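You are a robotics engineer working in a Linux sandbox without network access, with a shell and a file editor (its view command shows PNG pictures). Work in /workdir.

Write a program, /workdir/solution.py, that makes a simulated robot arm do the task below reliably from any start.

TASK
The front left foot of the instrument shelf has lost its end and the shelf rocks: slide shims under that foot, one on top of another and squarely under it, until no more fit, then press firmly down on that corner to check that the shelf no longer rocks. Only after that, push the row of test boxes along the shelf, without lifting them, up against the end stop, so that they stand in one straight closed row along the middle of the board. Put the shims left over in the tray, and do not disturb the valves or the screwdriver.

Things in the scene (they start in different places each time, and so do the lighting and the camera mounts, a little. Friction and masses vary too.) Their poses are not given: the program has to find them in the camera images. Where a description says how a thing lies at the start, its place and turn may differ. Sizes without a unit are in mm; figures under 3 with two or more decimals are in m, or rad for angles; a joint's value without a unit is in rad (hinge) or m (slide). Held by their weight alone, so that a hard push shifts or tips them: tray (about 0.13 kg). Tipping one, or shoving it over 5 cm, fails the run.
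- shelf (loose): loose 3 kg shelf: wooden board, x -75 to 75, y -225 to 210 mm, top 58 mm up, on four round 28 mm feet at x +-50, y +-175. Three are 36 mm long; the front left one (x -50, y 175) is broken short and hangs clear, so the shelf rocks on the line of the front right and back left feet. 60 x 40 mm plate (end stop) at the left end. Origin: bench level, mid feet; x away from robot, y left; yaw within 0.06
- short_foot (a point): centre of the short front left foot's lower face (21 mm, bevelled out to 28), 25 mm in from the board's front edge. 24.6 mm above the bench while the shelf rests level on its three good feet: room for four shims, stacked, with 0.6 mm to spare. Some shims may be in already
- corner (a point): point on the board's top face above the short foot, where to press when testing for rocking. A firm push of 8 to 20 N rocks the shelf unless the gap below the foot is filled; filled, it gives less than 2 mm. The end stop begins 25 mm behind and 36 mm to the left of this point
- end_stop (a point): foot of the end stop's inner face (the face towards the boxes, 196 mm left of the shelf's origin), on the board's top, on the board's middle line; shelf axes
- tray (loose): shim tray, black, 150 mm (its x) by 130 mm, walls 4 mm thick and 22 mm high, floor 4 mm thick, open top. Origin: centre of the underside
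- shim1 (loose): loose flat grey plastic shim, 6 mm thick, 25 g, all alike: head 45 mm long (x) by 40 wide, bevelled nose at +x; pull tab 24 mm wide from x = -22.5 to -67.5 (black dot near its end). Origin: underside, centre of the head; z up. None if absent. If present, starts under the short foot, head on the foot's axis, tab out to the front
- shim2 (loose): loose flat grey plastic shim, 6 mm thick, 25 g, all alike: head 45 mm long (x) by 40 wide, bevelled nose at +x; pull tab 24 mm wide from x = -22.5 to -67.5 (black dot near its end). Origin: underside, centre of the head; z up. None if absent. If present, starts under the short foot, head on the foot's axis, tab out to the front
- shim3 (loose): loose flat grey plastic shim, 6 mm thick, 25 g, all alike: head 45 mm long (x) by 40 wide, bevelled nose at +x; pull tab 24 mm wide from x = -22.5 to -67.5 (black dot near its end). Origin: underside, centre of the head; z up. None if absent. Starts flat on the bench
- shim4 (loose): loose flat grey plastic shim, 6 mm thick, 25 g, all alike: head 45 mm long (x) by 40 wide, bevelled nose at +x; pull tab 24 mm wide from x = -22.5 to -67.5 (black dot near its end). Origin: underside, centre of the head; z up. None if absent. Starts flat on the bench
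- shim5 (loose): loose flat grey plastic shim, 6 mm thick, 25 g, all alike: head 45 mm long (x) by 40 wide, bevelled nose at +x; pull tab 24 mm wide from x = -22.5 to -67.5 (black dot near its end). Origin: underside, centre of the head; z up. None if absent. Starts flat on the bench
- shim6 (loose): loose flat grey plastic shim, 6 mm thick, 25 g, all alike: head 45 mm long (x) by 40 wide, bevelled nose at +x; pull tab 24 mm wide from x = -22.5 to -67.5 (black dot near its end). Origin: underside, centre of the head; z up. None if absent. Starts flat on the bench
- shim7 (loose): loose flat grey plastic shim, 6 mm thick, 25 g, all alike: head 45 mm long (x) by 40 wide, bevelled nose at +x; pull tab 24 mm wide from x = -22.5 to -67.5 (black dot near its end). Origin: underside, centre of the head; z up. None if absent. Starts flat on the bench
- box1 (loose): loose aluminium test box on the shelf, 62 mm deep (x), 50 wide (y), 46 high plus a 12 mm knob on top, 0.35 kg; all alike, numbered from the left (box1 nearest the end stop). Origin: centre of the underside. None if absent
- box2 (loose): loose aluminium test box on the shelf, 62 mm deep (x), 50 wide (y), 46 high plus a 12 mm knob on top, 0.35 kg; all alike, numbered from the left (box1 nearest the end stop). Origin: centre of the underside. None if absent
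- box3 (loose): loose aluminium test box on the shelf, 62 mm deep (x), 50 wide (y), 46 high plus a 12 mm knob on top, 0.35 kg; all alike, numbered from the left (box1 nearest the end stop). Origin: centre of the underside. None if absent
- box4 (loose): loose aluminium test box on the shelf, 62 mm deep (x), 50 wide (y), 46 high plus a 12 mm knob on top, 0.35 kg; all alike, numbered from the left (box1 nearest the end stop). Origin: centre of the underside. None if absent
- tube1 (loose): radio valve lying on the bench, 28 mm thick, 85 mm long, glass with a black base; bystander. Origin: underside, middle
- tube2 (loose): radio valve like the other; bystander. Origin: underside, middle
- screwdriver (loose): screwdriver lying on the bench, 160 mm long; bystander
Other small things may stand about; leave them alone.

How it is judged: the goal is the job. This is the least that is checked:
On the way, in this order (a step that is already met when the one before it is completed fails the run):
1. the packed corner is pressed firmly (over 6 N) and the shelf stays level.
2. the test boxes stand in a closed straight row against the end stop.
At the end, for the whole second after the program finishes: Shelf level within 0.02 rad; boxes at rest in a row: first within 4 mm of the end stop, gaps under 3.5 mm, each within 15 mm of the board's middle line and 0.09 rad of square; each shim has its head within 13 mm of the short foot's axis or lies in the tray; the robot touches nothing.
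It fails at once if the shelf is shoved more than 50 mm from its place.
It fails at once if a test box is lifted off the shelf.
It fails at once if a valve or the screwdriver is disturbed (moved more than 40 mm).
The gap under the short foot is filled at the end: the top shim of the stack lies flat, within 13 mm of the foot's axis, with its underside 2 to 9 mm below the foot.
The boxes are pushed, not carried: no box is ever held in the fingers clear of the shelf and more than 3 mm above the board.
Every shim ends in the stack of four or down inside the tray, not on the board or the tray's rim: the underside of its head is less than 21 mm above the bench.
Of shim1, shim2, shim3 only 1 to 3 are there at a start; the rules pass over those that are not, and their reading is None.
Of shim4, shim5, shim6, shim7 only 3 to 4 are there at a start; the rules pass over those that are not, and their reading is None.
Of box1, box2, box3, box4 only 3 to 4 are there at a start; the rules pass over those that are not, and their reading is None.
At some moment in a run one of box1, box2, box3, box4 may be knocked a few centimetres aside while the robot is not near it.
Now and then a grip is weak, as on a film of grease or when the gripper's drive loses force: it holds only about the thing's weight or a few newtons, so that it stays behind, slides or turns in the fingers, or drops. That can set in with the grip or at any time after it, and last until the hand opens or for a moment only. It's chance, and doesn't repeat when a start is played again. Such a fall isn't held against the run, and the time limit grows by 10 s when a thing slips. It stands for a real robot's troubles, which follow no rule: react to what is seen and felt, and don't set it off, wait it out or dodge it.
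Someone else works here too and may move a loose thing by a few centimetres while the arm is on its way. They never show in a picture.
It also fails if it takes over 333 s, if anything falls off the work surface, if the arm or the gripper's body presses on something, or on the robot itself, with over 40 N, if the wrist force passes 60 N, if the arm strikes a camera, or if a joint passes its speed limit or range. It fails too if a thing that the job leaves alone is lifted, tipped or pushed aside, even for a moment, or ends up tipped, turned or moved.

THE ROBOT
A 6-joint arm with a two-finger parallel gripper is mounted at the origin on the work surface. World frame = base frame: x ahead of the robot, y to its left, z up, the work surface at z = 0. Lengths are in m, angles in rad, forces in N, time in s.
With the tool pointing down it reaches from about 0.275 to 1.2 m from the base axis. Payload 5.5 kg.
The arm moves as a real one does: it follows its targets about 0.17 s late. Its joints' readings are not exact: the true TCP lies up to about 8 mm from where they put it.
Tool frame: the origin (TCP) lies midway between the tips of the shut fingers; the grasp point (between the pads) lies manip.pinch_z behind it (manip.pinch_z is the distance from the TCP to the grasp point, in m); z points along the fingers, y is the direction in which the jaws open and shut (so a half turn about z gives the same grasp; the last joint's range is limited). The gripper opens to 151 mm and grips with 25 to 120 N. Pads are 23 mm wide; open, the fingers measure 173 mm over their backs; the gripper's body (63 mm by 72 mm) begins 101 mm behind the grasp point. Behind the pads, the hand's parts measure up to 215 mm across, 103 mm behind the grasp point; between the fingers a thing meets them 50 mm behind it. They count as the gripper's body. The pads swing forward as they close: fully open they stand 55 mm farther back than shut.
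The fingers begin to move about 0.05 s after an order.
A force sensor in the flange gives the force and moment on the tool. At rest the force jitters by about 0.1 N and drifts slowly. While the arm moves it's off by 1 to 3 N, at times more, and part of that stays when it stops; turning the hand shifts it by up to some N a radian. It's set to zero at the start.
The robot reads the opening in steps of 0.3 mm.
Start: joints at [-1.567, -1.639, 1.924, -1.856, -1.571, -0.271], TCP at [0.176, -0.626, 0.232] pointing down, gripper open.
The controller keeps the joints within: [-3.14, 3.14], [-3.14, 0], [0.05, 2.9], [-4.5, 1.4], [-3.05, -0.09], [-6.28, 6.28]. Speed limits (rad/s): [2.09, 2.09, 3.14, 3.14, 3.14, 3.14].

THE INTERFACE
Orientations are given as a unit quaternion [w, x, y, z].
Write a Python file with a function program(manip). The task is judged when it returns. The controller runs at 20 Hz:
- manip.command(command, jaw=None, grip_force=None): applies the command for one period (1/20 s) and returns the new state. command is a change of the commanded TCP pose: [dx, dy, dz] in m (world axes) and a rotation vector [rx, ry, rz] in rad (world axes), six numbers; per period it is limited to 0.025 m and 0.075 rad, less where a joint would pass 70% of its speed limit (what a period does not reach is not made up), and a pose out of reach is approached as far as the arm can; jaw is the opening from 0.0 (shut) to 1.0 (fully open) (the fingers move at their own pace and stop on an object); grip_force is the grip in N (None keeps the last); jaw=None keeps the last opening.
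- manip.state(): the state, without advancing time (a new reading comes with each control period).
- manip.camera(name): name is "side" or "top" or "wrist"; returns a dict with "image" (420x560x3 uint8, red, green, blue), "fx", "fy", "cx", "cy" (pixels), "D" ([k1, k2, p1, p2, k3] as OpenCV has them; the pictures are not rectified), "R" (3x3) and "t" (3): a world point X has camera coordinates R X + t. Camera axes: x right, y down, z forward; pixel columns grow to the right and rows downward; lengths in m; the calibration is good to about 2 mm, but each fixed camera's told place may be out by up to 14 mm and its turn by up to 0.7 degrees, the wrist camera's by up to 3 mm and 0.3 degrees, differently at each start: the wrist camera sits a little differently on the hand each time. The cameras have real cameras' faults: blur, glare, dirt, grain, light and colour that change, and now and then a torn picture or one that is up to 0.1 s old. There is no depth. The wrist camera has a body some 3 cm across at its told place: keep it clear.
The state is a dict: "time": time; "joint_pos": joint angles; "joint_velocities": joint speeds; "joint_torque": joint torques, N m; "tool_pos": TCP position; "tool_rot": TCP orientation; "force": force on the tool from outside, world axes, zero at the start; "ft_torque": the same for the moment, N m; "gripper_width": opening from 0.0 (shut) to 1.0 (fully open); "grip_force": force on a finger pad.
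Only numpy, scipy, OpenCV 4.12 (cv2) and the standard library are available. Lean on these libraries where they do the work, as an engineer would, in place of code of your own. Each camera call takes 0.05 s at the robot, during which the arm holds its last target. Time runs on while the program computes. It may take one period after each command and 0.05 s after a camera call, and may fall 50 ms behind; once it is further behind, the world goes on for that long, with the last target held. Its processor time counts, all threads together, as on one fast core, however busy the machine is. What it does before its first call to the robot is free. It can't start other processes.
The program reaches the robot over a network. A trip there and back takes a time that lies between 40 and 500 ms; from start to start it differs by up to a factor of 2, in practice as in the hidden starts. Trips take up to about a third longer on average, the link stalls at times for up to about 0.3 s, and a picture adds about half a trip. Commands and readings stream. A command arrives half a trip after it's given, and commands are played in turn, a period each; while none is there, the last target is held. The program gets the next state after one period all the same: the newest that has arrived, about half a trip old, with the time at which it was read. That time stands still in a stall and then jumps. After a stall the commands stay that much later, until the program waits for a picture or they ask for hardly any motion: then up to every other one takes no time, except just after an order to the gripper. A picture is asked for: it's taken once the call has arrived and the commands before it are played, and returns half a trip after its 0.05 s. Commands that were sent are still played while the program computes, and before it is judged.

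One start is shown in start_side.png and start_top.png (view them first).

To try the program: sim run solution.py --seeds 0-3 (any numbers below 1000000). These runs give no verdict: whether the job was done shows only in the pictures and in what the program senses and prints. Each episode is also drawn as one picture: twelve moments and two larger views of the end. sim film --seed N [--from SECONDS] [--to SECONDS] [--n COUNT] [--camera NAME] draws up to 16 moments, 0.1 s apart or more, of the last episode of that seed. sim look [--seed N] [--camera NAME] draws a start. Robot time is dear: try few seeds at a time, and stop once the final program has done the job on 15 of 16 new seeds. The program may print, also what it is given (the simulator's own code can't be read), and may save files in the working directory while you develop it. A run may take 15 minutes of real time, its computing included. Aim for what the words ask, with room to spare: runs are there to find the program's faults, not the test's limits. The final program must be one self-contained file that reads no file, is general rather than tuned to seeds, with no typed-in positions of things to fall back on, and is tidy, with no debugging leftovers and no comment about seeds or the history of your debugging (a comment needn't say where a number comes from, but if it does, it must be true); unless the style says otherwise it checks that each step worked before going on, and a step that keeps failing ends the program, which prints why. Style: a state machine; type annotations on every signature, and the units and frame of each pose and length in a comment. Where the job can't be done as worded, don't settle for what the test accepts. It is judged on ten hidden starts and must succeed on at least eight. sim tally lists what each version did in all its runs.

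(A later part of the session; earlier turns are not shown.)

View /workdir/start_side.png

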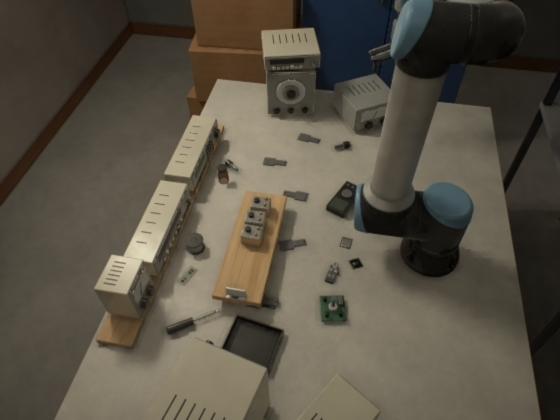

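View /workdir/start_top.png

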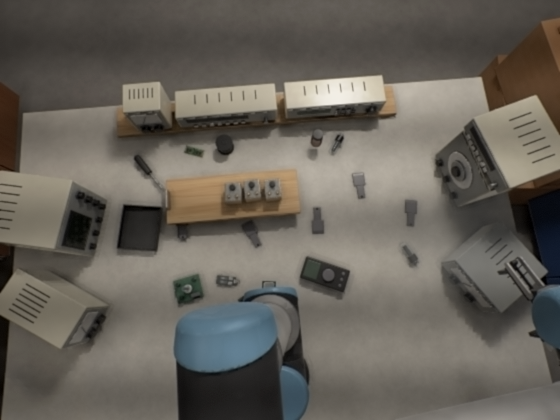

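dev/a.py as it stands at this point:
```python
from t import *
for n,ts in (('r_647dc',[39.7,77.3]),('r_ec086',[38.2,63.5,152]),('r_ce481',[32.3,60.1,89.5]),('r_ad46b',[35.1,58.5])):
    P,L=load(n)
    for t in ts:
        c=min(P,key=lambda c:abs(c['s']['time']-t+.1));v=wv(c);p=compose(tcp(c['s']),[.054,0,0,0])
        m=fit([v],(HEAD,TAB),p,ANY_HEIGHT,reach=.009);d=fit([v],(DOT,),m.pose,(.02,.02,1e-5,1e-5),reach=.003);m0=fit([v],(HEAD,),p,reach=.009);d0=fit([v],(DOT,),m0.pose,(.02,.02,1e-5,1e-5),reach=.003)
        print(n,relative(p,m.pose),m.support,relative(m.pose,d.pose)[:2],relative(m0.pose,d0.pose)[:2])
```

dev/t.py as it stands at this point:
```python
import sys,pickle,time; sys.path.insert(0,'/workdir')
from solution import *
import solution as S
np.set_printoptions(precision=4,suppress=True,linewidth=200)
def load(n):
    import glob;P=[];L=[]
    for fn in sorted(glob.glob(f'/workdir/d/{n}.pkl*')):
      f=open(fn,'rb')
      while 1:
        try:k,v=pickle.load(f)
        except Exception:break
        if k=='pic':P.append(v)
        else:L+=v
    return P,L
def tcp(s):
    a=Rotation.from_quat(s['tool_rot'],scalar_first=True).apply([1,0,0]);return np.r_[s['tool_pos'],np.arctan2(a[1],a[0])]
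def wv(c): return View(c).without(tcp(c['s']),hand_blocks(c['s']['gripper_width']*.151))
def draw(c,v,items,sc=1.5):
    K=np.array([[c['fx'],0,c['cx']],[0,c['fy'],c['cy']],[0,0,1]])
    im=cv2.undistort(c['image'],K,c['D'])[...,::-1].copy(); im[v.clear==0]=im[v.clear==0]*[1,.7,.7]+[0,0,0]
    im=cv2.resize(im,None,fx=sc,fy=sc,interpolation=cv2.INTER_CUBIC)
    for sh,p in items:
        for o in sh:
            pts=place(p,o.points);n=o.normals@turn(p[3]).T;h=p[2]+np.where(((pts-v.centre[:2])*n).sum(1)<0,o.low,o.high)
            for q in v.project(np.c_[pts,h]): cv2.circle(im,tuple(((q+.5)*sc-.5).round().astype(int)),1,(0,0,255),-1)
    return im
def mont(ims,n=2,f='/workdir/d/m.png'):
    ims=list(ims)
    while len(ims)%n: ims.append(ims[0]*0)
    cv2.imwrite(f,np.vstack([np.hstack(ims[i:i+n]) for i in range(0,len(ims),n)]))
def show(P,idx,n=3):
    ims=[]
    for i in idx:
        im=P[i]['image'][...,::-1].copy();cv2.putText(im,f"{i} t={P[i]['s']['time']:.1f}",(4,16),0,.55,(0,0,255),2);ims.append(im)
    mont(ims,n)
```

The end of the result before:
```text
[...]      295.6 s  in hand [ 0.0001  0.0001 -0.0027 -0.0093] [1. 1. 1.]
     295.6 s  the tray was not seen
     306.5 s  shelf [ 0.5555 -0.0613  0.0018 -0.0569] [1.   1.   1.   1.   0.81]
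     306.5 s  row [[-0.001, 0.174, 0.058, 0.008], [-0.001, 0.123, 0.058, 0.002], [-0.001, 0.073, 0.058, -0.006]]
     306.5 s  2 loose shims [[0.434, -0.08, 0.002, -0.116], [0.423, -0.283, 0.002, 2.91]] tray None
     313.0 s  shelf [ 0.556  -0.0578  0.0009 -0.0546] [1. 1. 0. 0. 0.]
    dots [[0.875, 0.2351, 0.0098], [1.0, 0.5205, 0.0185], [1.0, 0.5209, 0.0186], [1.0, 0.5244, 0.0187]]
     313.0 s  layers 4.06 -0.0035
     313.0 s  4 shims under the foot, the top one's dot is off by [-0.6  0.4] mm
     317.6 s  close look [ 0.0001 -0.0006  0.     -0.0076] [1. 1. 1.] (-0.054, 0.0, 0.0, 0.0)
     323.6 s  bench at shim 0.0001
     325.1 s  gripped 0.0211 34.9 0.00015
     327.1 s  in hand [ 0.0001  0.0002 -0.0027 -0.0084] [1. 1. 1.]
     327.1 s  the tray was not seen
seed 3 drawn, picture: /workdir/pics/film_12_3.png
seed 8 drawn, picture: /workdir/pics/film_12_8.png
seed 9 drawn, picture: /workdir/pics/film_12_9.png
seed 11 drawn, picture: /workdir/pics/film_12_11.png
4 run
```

```bash
cd /workdir/dev; cat > a.py <<'E'
from t import *
P,L=load('r_7f550')
for c,k,s in L[::3]:
    if 67.5<s['time']<73.6 or 111<s['time']<115: print('%.2f'%s['time'],k.get('jaw',''),'%.1f %.1f'%(s['gripper_width']*151,s['grip_force']),s['force'].round(1),(s['tool_pos']*1e3).round(2))
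ims=[]
for i,c in enumerate(P):
    if 64<c['s']['time']<78 or 88<c['s']['time']<91 or 109<c['s']['time']<134:
        im=cv2.resize((255*(c['image'][:260,140:420,::-1]/255)**.6).astype('u1'),None,fx=1.3,fy=1.3,interpolation=cv2.INTER_CUBIC);cv2.putText(im,f"{i} t={P[i]['s']['time']:.1f}",(4,16),0,.55,(0,0,255),2);ims.append(im)
mont(ims,5,'/workdir/d/m1.png')
ims=[]
for n,sh in (('r_7f550',[0.5376,0.0286,0.0029,0.0334]),('r_758a5',[ 0.5537,-0.0619,0.0015,-0.0563])):
    P,L=load(n);c=P[3];sh=np.array(sh);v=wv(c).without(sh,[BOARD_BLOCK]);ce=at_height(compose(tcp(c['s']),[-.04,-.022,0,0]),sh[2]);it=[]
    for s,p in search([v],TRAY,ce,(.2,.3),ALL_ROUND[12:36],.004,3):
        m=fit([v],TRAY,p,reach=.01,tolerance=.004);print(s,m);it.append((TRAY,m.pose))
    ims.append(draw(c,v,it[:1]))
P,L=load('r_22d61');c=min(P,key=lambda c:abs(c['s']['time']-158));v=wv(c);sh=np.array([0.5487,0.0358,0.0035,0.0343])
r=search([v],BOX,compose(sh,[0,-.008,BOARD_TOP,0]),(.075,.21),np.linspace(-.9,.9,15),.0015,6);ms=[fit([v],BOX,p,reach=.004) for s,p in r]
for (s,_),k in zip(r,ms):print(round(s,2),k)
ims.append(draw(c,v,[(BOX,k.pose) for k in ms]));mont(ims)
E
python3 a.py 2>&1
```

View /workdir/d/m1.png

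View /workdir/d/m.png

```text
67.97  21.1 35.2 [10.4  0.3 -0.2] [356.64 197.32  73.86]
68.12  21.1 35.2 [10.5  0.7 -0.2] [356.68 197.3   73.89]
68.27  21.1 35.2 [10.3  1.   0. ] [357.56 197.35  72.45]
68.42  21.1 35.2 [10.7  0.9  0. ] [361.93 197.57  64.  ]
68.57  21.1 35.2 [10.4  0.3 -1.4] [367.38 197.86  52.27]
68.72  21.1 35.2 [10.8  0.2 -0.7] [370.17 198.01  45.76]
68.87  21.1 35.2 [10.3  0.3  0. ] [371.93 198.1   38.08]
69.02  21.1 35.2 [10.8  0.4 -0.9] [373.43 198.14  27.3 ]
69.17  21.1 35.6 [9.7 0.4 2.4] [374.31 198.17  21.01]
69.32  21.1 35.8 [9.1 0.5 5.3] [374.9  198.21  19.75]
69.47  21.1 35.8 [8.9 0.6 5.5] [375.04 198.19  19.55]
69.62  21.1 35.8 [8.9 0.6 5.7] [375.06 198.21  19.52]
69.77  21.1 35.8 [9.  0.7 5.9] [375.04 198.22  19.5 ]
69.92  21.1 35.8 [9.  0.6 5.6] [375.08 198.22  19.52]
70.07  21.1 35.8 [9.3 0.6 5.8] [375.09 198.21  19.52]
70.22  21.1 35.8 [8.9 0.6 5.7] [376.05 198.27  19.49]
70.37  21.1 35.8 [8.7 0.5 5.7] [379.48 198.37  19.48]
70.52  21.1 35.8 [8.9 0.6 5.9] [384.84 198.56  19.46]
70.67  21.1 35.8 [8.6 0.7 5.4] [390.65 198.76  19.4 ]
70.82  21.1 35.9 [8.7 0.2 5.7] [396.58 198.94  19.34]
70.97  21.1 35.9 [8.4 0.4 5.7] [402.54 199.17  19.3 ]
71.12  21.1 35.9 [9.2 0.7 5.6] [408.46 199.39  19.24]
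71.27  21.1 35.9 [9.2 1.  6. ] [414.41 199.56  19.18]
71.41  21.1 35.9 [9.1 0.4 5.7] [420.02 199.76  19.15]
71.57  21.1 35.9 [9.2 0.8 6.1] [425.33 199.95  19.11]
71.71  21.1 35.9 [8.8 0.6 6.4] [427.81 200.03  19.05]
71.87  21.1 35.9 [8.9 0.4 6.4] [428.54 200.06  18.54]
72.02  21.1 36.0 [8.7 0.7 6.7] [428.6  200.05  17.72]
72.17  21.1 36.0 [8.6 0.7 7.1] [428.62 200.06  17.45]
72.32  21.1 36.0 [8.7 1.  7.2] [428.65 200.07  17.42]
72.47  21.1 36.0 [8.7 0.5 7.3] [428.64 200.07  17.42]
72.62  21.1 36.0 [8.5 0.8 7.3] [428.66 200.06  17.42]
72.77  21.1 36.0 [8.5 0.9 7.2] [428.63 200.08  17.39]
72.92  21.1 36.0 [8.6 0.7 7.3] [428.65 200.06  17.4 ]
73.06  21.1 36.0 [8.5 0.6 7. ] [428.67 200.05  17.42]
73.22  21.1 36.0 [8.6 0.9 7.4] [428.66 200.05  17.4 ]
73.37  21.1 36.0 [8.4 0.8 7.4] [428.66 200.06  17.41]
73.51  22.6 18.6 [9.6 1.1 4.1] [428.63 200.07  17.39]
111.08  21.1 35.7 [ 8.9 -0.2  4.2] [374.6  198.    13.92]
111.23  21.1 35.7 [9.1 0.2 4.9] [374.78 198.    13.51]
111.38  21.1 35.7 [ 9. -0.  5.] [374.87 198.01  13.47]
111.53  21.1 35.7 [9.1 0.2 5.1] [374.84 198.03  13.44]
111.67  21.1 35.7 [8.9 0.2 4.7] [374.85 198.02  13.44]
111.83  21.1 35.7 [9.2 0.4 5.1] [375.86 198.06  13.44]
111.98  21.1 35.7 [9.  0.7 5.1] [379.28 198.2   13.44]
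112.13  21.1 35.7 [ 7.6 -0.1  4.7] [384.58 198.37  13.37]
112.28  21.1 35.8 [7.3 0.4 5.7] [390.27 198.58  13.23]
112.43  21.1 35.8 [6.8 0.1 5.8] [396.13 198.78  13.16]
112.58  21.1 35.8 [6.5 0.2 5.5] [401.73 198.98  13.11]
112.73  21.1 35.9 [5.8 0.9 6.6] [408.   199.18  13.04]
112.88  21.1 35.9 [7.6 0.  6.9] [414.1  199.42  13.1 ]
113.03  21.1 36.1 [-2.8  0.1  8.2] [419.23 199.58  12.63]
113.18  21.1 36.1 [-2.1  1.8  8.8] [423.62 199.87  12.25]
113.33  21.1 36.1 [-1.8  2.1  8.1] [426.   199.98  12.25]
113.48  21.1 36.1 [-1.7  2.   8.3] [426.47 200.01  12.21]
113.63  21.1 36.1 [-1.8  1.9  8.4] [426.55 200.02  12.22]
113.78  21.1 36.1 [-1.7  2.1  8.3] [426.55 200.01  12.21]
113.93  21.1 36.1 [-1.7  2.3  8.4] [426.53 200.03  12.2 ]
114.08  21.1 36.1 [-2.   2.4  8.2] [426.57 200.03  12.23]
114.23  21.1 36.1 [-1.8  2.   8.4] [426.54 200.03  12.2 ]
114.38  21.1 36.1 [-2.   2.2  8.2] [426.55 200.01  12.21]
114.53 0.2582781456953642 21.1 36.1 [-1.9  2.2  8.4] [426.56 200.01  12.21]
114.68  21.1 36.1 [-1.8  2.3  8.4] [426.54 200.03  12.19]
114.83  38.2 0.0 [10.   1.   0.1] [427.59 199.86  12.66]
114.98  39.1 0.0 [10.2  0.8 -0. ] [427.66 199.86  12.69]
0.9777235984802246 Match(pose=array([0.4035, 0.4381, 0.0029, 0.0092]), support=array([0.4464]), quality=np.float64(0.44642857142857145), seen=1.0, contrast=np.float32(0.79873145))
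0.35220569372177124 Match(pose=array([0.3046, 0.3436, 0.0029, 0.5983]), support=array([0.2857]), quality=np.float64(0.2857142857142857), seen=1.0, contrast=np.float32(0.021576166))
0.34183380007743835 Match(pose=array([0.3342, 0.3009, 0.0029, 0.5955]), support=array([0.3482]), quality=np.float64(0.3482142857142857), seen=1.0, contrast=np.float32(0.019916296))
0.9730742573738098 Match(pose=array([0.568 , 0.2985, 0.0015, 0.075 ]), support=array([0.6786]), quality=np.float64(0.6785714285714286), seen=1.0, contrast=np.float32(1.2626747))
0.34469905495643616 Match(pose=array([0.3544, 0.2357, 0.0015, 0.1779]), support=array([0.2589]), quality=np.float64(0.25892857142857145), seen=1.0, contrast=np.float32(0.012243986))
0.3122282922267914 Match(pose=array([0.5328, 0.0923, 0.0015, 0.1144]), support=array([0.5439]), quality=np.float64(0.543859649122807), seen=0.5089285714285714, contrast=np.float32(0.10414553))
0.79 Match(pose=array([0.5488, 0.0571, 0.0615, 0.0272]), support=array([0.7143, 0.8214, 1.    , 1.    ]), quality=np.float64(0.8055555555555556), seen=1.0, contrast=np.float32(0.73758346))
0.63 Match(pose=array([0.5468, 0.1079, 0.0615, 0.026 ]), support=array([0.4464, 0.7857, 1.    , 1.    ]), quality=np.float64(0.6574074074074074), seen=1.0, contrast=np.float32(0.46236706))
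0.56 Match(pose=array([0.5448, 0.1586, 0.0615, 0.0138]), support=array([0.4464, 0.5714, 1.    , 0.8333]), quality=np.float64(0.5833333333333334), seen=1.0, contrast=np.float32(0.34407783))
0.45 Match(pose=array([0.5433, 0.2086, 0.0615, 0.0133]), support=array([0.3214, 0.6429, 0.6667, 0.5833]), quality=np.float64(0.4722222222222222), seen=1.0, contrast=np.float32(0.22664076))
0.26 Match(pose=array([ 0.4661,  0.1676,  0.0615, -0.9141]), support=array([0.0536, 0.6786, 0.    , 0.    ]), quality=np.float64(0.2037037037037037), seen=1.0, contrast=np.float32(0.0))
0.22 Match(pose=array([ 0.5165, -0.171 ,  0.0615, -0.138 ]), support=array([0.0357, 0.3929, 0.    , 0.5   ]), quality=np.float64(0.17592592592592593), seen=1.0, contrast=np.float32(0.0))
```

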